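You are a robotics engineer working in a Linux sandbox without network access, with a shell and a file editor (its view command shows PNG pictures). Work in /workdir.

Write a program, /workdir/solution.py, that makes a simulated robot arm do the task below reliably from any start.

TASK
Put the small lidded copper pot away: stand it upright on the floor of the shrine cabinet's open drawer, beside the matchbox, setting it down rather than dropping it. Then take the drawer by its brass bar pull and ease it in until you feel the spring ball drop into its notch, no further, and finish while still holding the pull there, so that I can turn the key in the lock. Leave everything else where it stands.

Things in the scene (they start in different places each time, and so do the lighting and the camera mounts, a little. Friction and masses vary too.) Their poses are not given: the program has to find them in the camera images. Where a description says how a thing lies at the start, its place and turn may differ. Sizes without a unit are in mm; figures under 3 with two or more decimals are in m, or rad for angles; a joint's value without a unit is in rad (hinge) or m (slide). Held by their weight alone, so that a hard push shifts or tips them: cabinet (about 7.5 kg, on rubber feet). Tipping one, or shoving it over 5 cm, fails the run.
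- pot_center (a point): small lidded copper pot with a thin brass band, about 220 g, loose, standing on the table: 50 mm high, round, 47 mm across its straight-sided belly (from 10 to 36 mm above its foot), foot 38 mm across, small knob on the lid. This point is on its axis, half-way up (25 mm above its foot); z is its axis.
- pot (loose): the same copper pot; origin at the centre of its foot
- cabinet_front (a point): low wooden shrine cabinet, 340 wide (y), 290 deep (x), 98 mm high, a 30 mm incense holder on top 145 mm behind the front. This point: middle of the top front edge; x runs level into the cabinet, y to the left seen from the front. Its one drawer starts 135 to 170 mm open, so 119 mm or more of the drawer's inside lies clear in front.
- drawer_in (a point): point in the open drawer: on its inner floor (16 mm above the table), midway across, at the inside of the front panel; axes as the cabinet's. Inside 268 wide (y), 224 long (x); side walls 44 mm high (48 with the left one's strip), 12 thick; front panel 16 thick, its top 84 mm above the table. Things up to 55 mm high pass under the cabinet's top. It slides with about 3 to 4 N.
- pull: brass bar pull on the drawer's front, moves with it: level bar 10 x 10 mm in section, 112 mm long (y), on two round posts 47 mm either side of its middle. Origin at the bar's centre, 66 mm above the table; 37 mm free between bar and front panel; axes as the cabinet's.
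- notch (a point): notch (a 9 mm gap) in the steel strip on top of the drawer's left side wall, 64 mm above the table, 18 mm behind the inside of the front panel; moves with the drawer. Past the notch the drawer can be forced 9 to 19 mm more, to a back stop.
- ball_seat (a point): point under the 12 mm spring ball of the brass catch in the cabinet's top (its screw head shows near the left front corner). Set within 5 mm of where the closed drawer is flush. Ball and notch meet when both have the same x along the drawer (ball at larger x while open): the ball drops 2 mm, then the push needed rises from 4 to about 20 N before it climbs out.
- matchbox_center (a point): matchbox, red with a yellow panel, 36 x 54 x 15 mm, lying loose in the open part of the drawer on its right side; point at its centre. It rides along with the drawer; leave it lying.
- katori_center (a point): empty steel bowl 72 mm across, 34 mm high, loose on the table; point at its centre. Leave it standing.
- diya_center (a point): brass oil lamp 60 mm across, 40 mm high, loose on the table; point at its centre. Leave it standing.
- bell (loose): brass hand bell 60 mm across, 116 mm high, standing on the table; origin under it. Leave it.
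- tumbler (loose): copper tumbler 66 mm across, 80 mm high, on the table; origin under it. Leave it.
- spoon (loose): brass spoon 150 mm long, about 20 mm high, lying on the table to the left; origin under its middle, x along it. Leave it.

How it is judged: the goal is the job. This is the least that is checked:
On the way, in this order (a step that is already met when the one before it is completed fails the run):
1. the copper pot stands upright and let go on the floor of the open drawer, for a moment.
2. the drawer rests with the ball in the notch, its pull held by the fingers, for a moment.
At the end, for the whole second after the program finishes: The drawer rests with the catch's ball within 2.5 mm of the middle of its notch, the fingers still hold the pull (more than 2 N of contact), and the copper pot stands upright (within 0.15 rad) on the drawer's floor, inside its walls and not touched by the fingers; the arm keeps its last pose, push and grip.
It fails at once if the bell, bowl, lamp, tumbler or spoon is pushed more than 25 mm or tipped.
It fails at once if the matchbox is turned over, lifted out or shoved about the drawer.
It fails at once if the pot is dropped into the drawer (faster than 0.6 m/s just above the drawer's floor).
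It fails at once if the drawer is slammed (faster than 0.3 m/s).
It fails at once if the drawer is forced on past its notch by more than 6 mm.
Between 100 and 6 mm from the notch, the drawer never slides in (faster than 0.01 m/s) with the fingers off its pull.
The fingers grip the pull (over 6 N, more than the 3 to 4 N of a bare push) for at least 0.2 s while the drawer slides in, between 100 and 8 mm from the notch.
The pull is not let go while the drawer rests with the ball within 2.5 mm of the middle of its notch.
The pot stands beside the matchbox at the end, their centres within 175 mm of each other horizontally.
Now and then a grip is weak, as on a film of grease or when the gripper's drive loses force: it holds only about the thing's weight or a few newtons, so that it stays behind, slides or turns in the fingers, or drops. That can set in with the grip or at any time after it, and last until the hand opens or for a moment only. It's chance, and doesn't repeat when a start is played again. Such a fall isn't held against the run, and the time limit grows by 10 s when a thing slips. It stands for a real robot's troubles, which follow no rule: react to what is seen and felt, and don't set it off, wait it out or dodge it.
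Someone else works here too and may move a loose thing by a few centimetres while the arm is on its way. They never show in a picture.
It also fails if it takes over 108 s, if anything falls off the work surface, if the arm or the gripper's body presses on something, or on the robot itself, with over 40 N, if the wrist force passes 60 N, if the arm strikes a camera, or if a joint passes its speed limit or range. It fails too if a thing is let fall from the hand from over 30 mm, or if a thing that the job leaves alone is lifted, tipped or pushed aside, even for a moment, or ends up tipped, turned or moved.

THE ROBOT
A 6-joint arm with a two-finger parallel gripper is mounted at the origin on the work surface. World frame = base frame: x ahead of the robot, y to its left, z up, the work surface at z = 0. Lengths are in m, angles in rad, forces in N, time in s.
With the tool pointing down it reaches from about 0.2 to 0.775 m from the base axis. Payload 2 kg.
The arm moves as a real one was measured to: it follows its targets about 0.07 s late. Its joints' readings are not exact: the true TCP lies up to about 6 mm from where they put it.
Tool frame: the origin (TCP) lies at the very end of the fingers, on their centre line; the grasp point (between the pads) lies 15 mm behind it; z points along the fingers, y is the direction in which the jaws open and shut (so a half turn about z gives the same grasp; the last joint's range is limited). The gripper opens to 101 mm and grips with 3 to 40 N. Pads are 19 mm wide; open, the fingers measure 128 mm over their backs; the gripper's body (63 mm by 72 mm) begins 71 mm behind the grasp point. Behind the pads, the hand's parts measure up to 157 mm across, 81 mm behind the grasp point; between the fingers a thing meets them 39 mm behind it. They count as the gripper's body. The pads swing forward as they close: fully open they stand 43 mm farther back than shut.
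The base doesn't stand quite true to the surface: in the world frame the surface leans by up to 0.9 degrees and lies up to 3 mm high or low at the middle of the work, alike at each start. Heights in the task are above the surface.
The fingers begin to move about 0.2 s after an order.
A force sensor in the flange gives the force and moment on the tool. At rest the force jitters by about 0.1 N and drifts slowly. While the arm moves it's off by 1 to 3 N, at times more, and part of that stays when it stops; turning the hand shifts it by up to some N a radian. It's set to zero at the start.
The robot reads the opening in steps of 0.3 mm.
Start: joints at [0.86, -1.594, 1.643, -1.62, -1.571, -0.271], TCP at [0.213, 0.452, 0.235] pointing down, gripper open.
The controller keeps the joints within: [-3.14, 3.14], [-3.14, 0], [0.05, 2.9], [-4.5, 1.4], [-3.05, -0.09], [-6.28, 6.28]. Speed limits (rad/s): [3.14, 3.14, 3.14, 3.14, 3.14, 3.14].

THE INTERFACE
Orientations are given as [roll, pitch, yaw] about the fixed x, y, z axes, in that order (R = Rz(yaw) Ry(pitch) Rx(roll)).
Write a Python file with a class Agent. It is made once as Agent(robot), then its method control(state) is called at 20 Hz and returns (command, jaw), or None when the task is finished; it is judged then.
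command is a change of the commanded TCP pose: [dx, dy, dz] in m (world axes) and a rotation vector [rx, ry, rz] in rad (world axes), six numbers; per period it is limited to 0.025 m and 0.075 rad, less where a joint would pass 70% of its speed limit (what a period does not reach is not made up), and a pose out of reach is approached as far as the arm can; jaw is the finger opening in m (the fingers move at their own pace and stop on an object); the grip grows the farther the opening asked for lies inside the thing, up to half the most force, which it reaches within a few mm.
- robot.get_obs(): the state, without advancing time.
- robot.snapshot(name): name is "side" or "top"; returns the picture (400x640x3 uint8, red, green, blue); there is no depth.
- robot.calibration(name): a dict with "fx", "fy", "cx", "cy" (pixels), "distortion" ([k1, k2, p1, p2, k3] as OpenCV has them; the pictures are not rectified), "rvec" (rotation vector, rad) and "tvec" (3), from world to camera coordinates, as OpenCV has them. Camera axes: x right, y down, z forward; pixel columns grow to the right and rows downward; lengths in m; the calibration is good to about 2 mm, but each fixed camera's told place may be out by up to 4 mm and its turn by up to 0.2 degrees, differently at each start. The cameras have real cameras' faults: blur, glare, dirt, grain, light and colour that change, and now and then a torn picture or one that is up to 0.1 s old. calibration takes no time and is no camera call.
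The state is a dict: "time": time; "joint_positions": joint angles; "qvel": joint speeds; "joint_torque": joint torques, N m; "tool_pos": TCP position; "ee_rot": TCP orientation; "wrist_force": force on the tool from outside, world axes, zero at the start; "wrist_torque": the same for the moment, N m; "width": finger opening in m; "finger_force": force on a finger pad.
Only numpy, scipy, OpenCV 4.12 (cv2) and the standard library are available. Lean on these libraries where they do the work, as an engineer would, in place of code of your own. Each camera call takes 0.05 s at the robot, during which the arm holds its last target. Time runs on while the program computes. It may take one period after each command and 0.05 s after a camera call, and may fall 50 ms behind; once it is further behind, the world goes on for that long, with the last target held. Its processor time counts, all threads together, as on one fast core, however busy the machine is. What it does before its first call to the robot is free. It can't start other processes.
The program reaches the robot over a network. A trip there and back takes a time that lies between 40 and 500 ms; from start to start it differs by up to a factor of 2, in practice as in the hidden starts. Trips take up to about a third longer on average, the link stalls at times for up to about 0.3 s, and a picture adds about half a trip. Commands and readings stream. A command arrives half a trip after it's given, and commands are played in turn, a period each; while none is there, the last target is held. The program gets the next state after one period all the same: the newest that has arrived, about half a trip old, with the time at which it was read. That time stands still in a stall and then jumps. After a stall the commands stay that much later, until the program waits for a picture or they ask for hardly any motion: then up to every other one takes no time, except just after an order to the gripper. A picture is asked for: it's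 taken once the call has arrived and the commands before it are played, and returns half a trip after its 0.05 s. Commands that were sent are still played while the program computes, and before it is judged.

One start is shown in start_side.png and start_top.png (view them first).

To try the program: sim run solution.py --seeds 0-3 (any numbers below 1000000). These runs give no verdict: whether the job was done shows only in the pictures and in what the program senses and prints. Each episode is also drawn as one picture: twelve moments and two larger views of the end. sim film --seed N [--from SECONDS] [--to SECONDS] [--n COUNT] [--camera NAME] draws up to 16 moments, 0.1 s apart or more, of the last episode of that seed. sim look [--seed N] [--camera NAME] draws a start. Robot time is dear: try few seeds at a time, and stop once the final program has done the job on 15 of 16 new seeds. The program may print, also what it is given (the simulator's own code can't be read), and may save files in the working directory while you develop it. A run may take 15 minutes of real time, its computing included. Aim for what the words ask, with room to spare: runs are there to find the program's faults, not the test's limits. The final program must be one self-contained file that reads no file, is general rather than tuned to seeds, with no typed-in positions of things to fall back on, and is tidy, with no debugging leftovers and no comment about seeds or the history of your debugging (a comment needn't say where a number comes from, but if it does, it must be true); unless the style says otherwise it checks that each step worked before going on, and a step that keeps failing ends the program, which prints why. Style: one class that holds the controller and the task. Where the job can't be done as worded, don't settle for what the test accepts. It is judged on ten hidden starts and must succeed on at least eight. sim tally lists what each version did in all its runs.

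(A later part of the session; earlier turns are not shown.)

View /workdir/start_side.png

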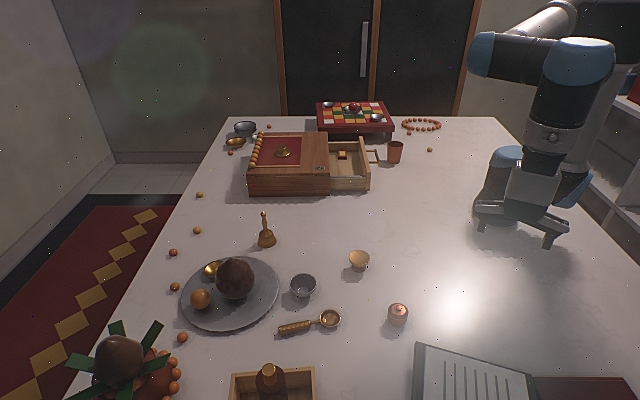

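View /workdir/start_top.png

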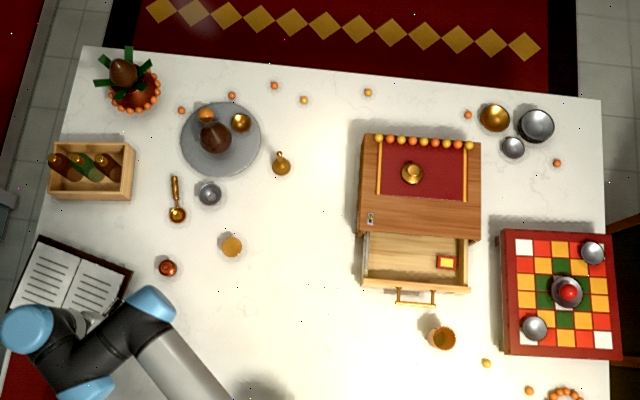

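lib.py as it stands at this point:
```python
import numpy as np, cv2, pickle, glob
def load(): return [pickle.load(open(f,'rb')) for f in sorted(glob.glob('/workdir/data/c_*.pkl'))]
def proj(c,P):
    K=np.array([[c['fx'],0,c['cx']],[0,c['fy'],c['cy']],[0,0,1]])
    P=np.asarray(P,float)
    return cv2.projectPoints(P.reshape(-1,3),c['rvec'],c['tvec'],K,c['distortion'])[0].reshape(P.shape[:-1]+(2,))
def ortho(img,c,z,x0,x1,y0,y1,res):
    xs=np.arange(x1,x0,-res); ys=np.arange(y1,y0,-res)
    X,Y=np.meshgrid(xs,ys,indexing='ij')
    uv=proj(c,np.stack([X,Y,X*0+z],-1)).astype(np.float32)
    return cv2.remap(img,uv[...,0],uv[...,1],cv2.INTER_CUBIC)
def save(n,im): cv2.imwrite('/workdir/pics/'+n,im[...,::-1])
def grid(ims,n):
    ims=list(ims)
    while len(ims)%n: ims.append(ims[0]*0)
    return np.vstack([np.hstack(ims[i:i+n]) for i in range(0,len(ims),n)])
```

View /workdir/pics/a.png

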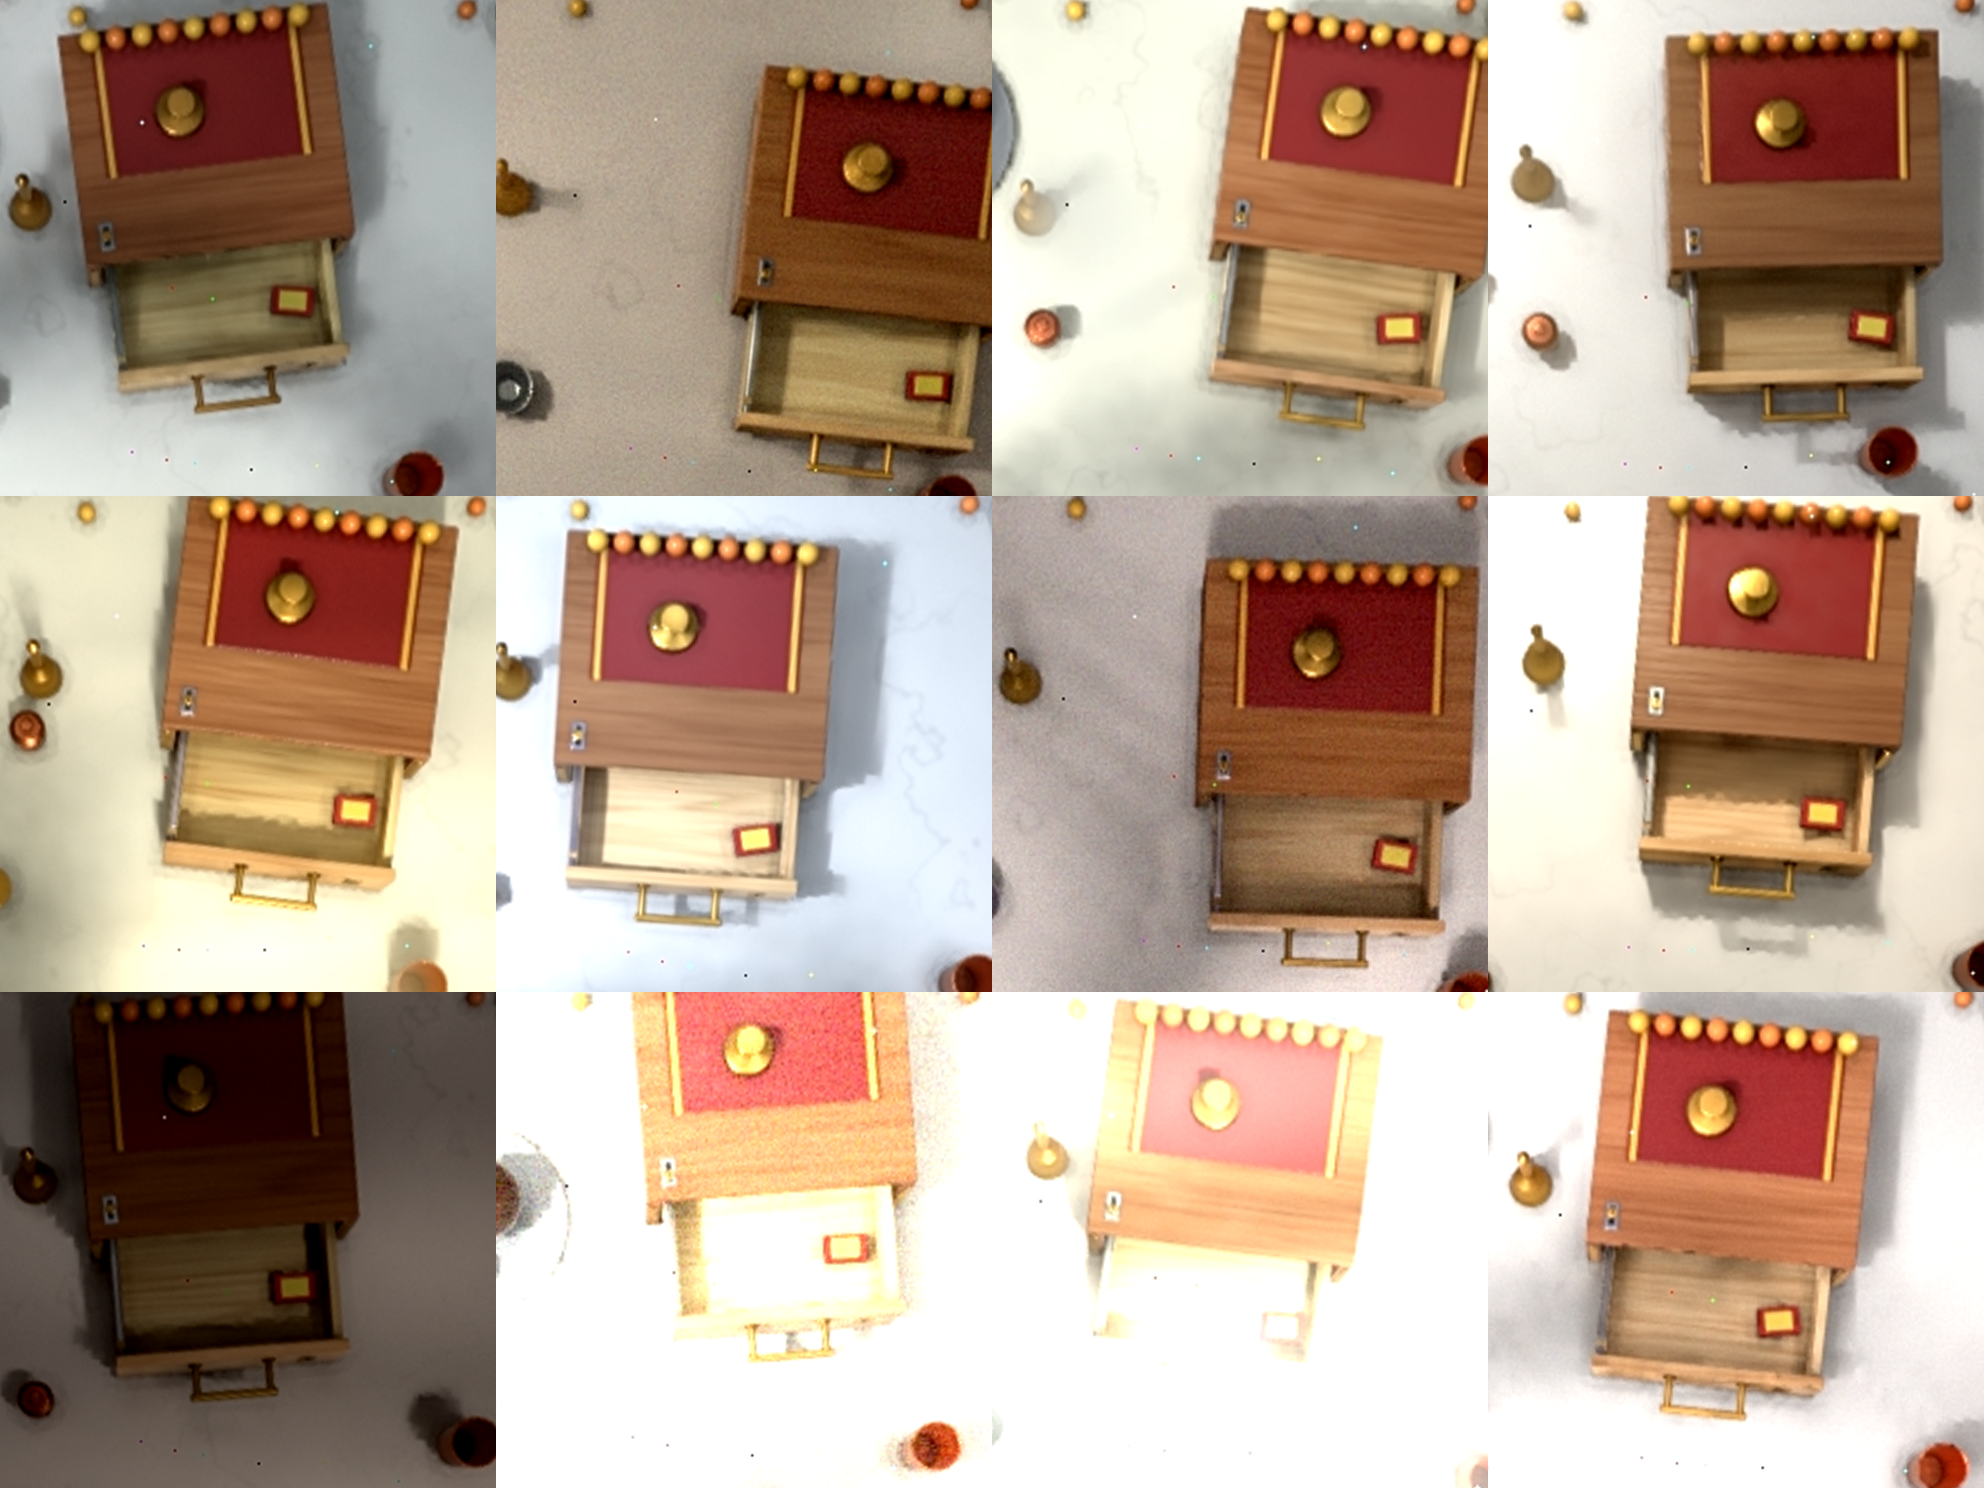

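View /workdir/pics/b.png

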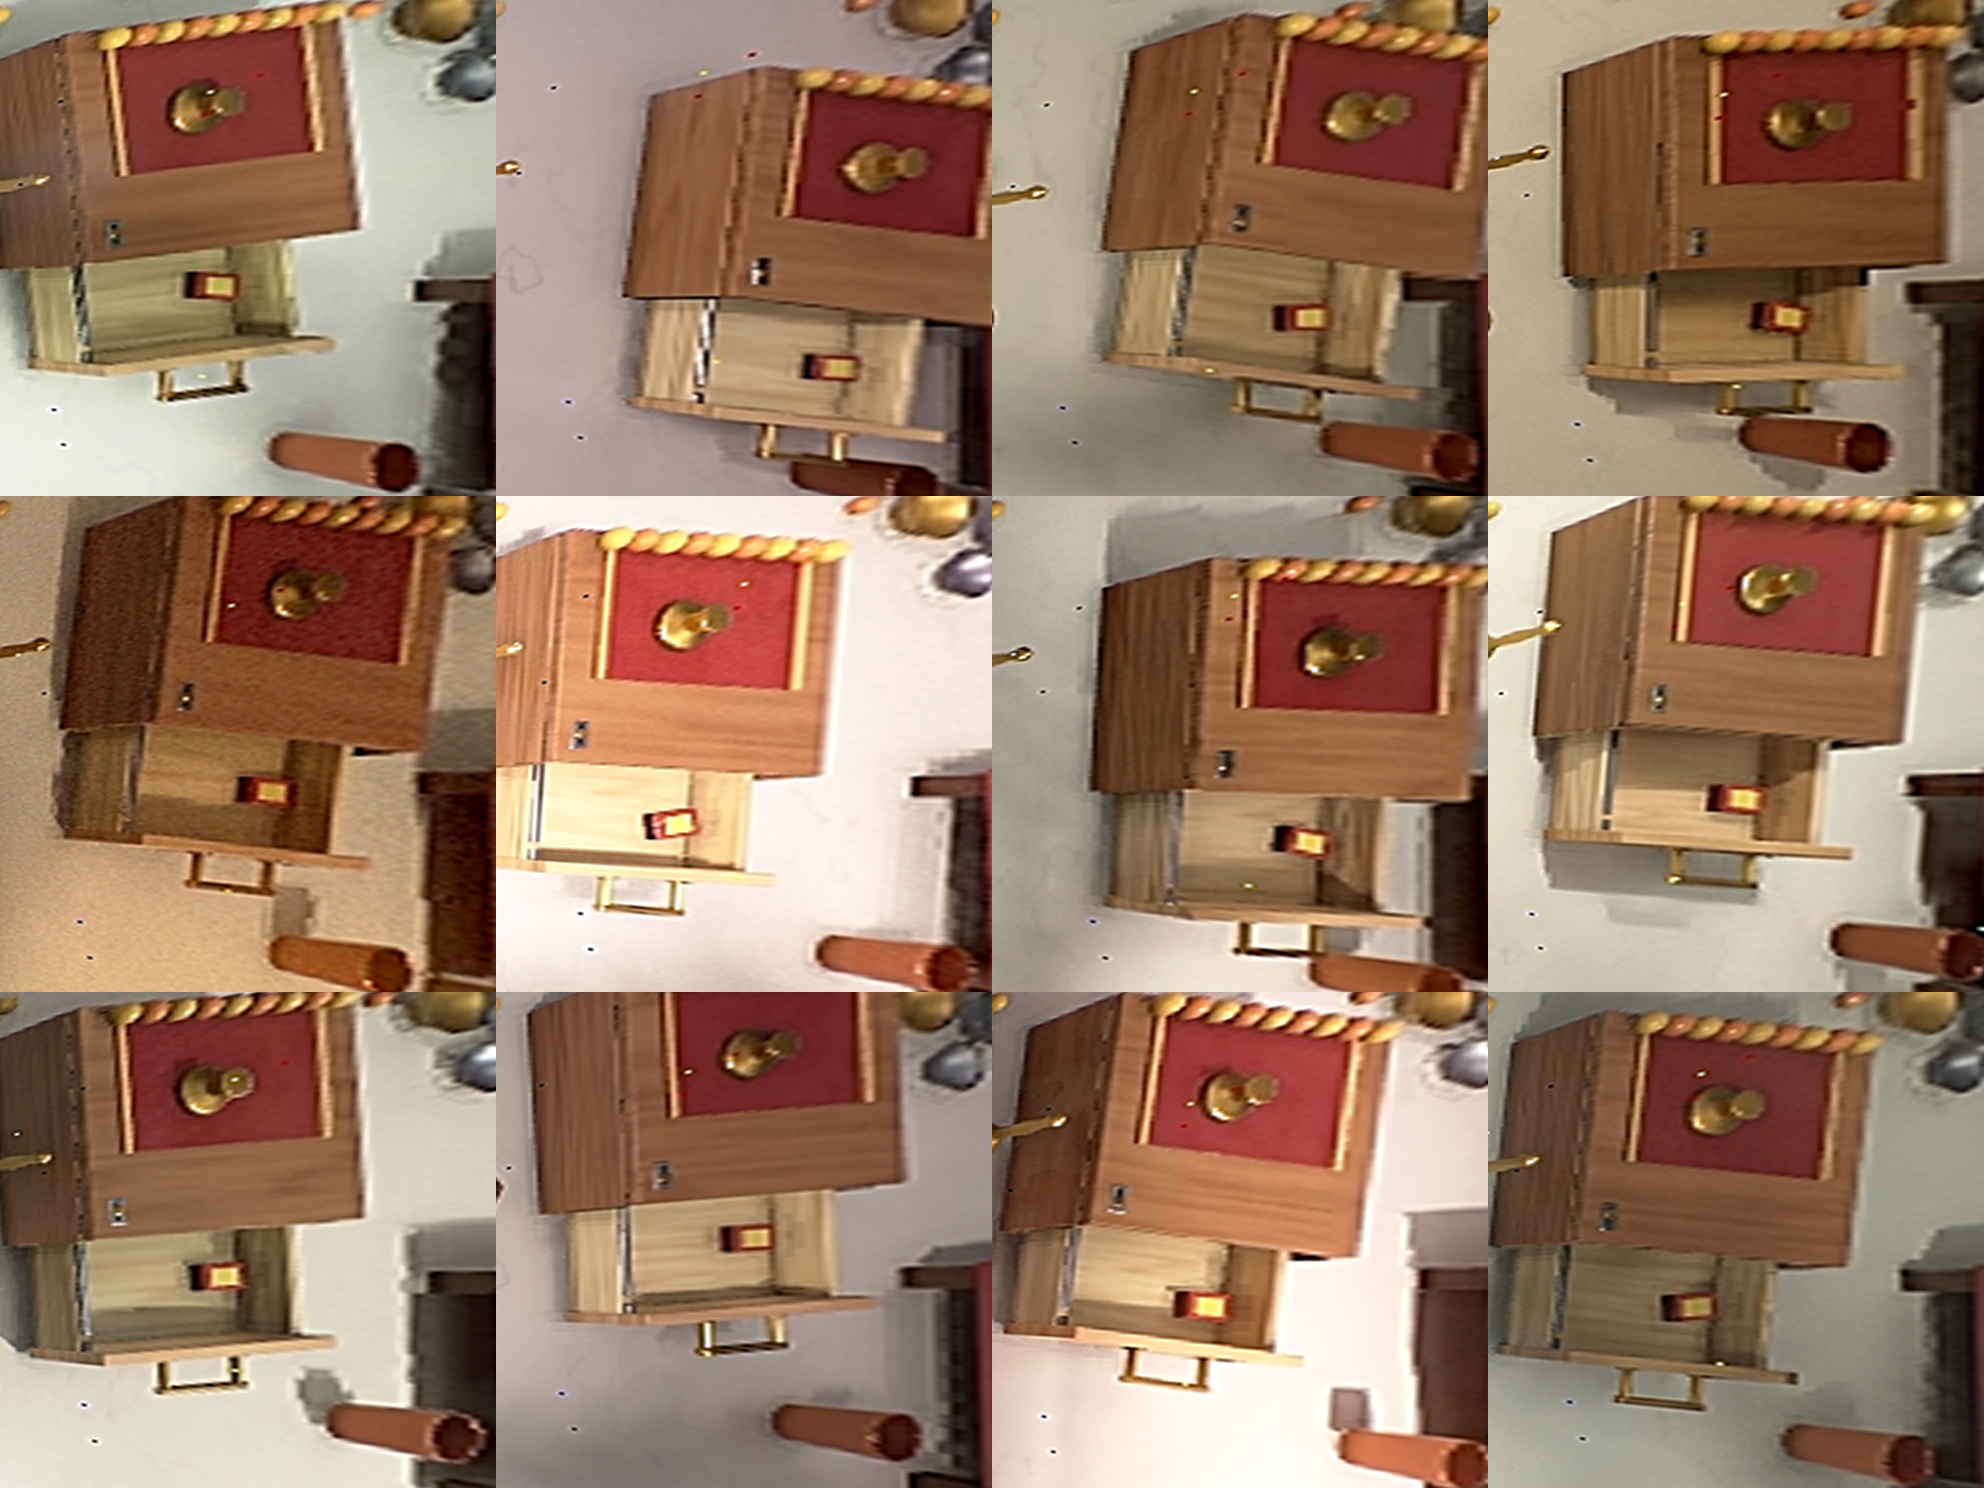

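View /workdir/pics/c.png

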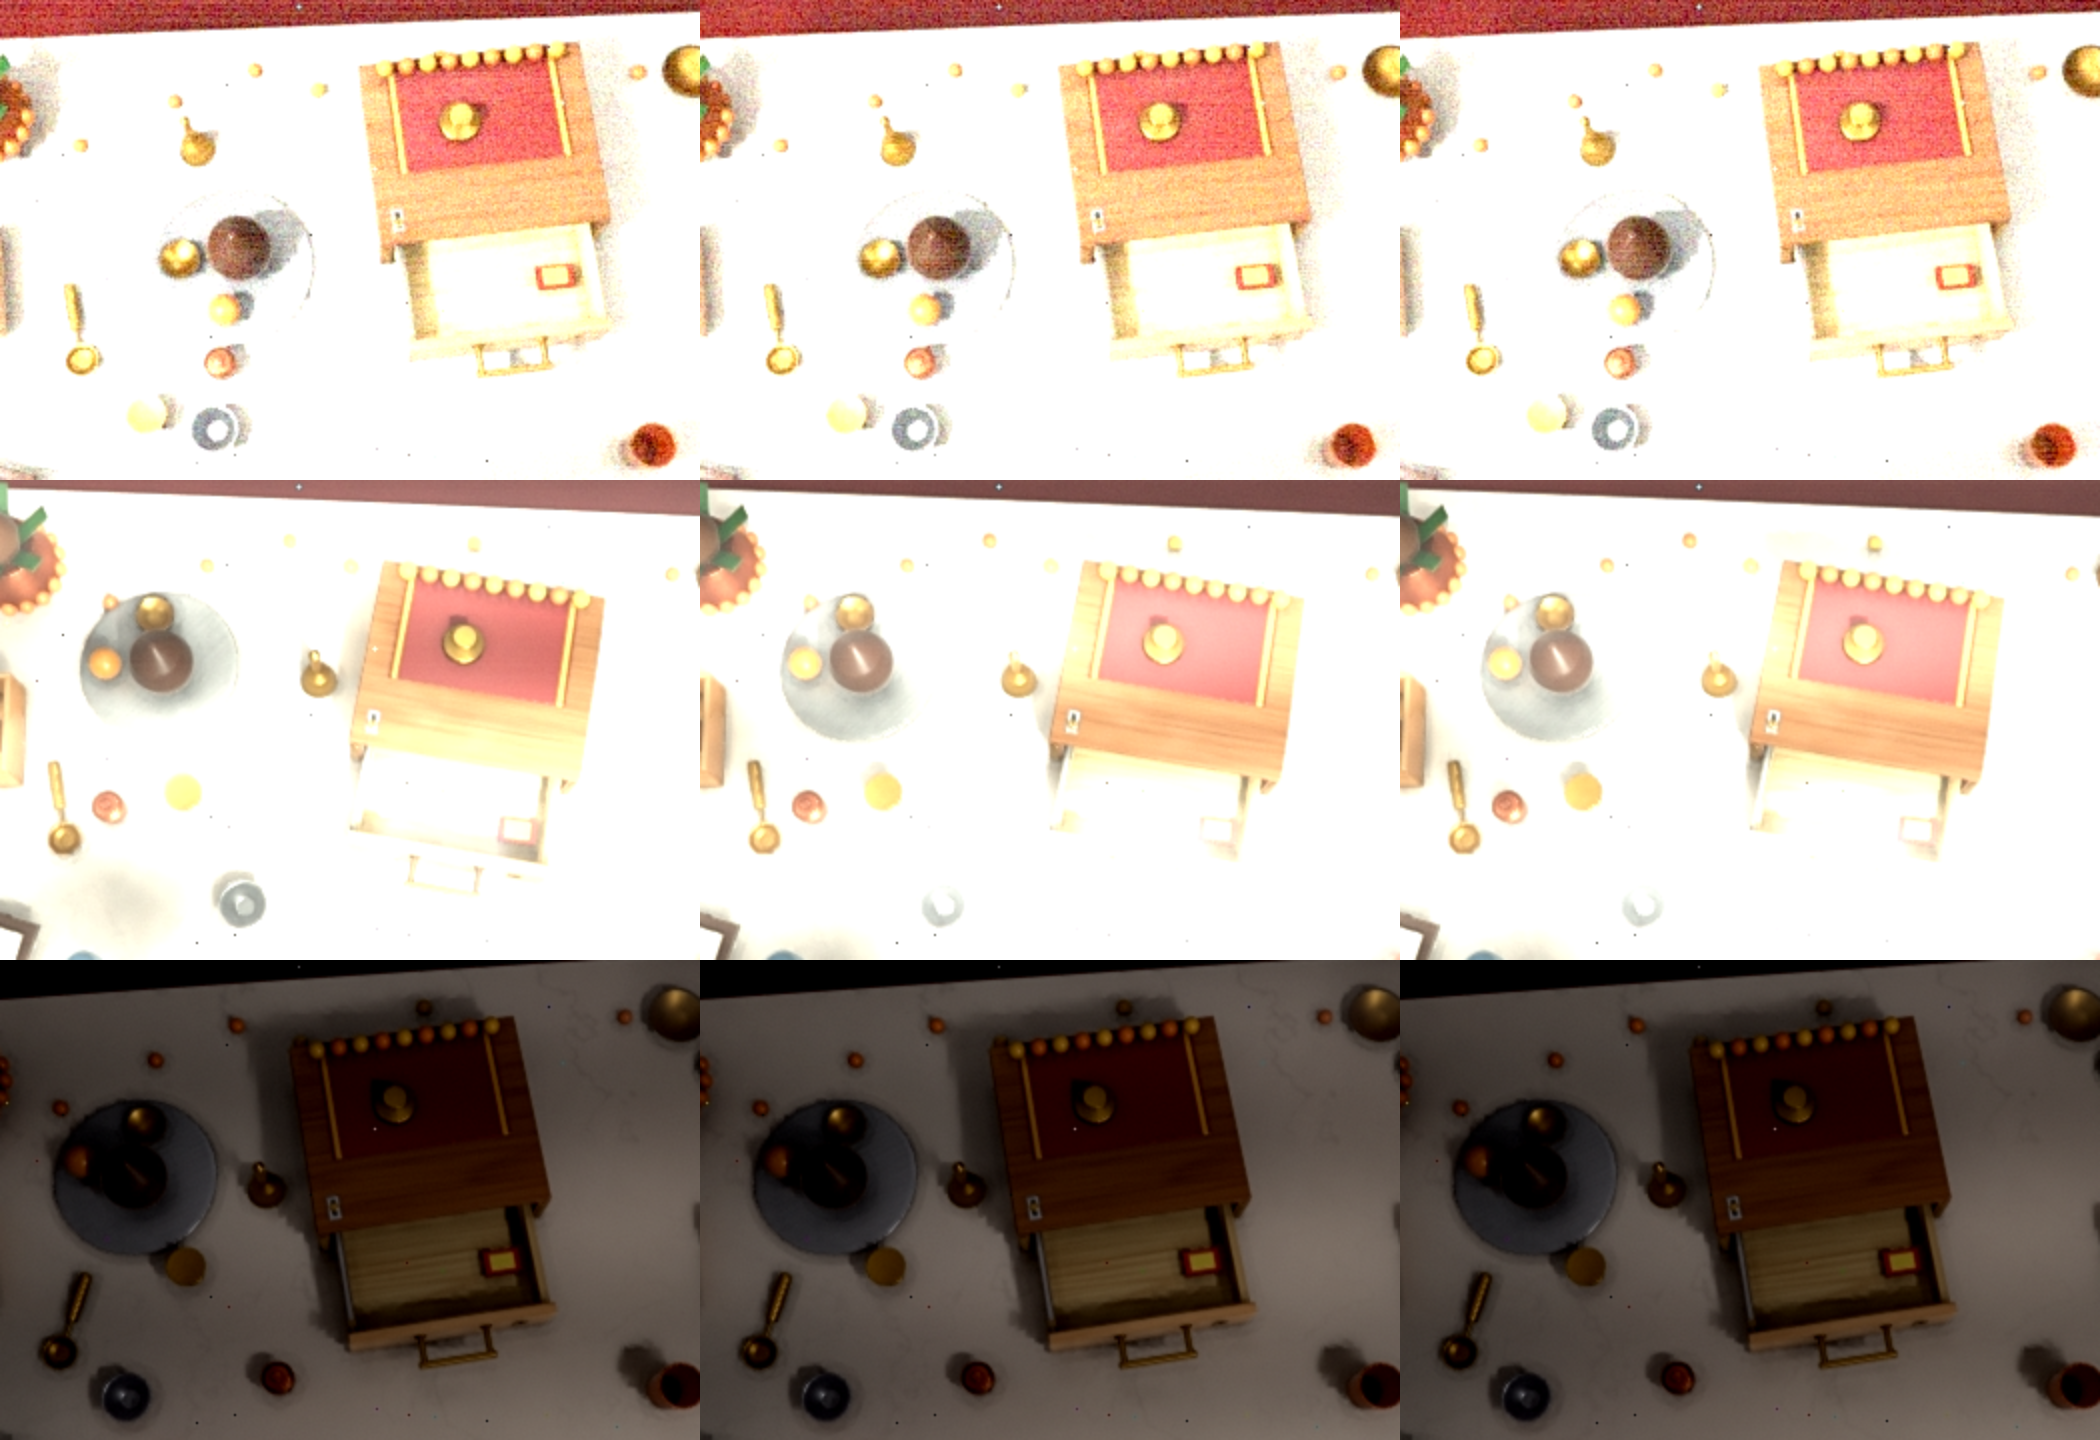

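```bash
cd /workdir; python3 -c "
from lib import *
D=load()
med=lambda l:np.median(np.array(l),0).astype(np.uint8)
save('a.png',grid([ortho(med(d['top']),d['cal']['top'],.025,.36,.86,.05,.55,.001) for d in D],4))
save('b.png',grid([cv2.resize(med(d['side'])[205:355,210:410],None,fx=3.2,fy=3.2,interpolation=cv2.INTER_CUBIC) for d in D],3))
d=D[0]; im=cv2.resize(med(d['side'])[100:300,430:630],None,fx=4,fy=4,interpolation=cv2.INTER_CUBIC)
p=d['st']['tool_pos'];y=d['st']['ee_rot'][2];j=np.array([np.sin(y),-np.cos(y),0])
for dz in(0,.043):
  for s in(-1,0,1):
    u=(proj(d['cal']['side'],p+j*s*.0505+[0,0,dz])-[430,100]+.5)*4;cv2.circle(im,tuple(u.astype(int)),3,(255,0,0),-1)
save('c.png',im)
"
```

View /workdir/pics/a.png

View /workdir/pics/b.png

View /workdir/pics/c.png

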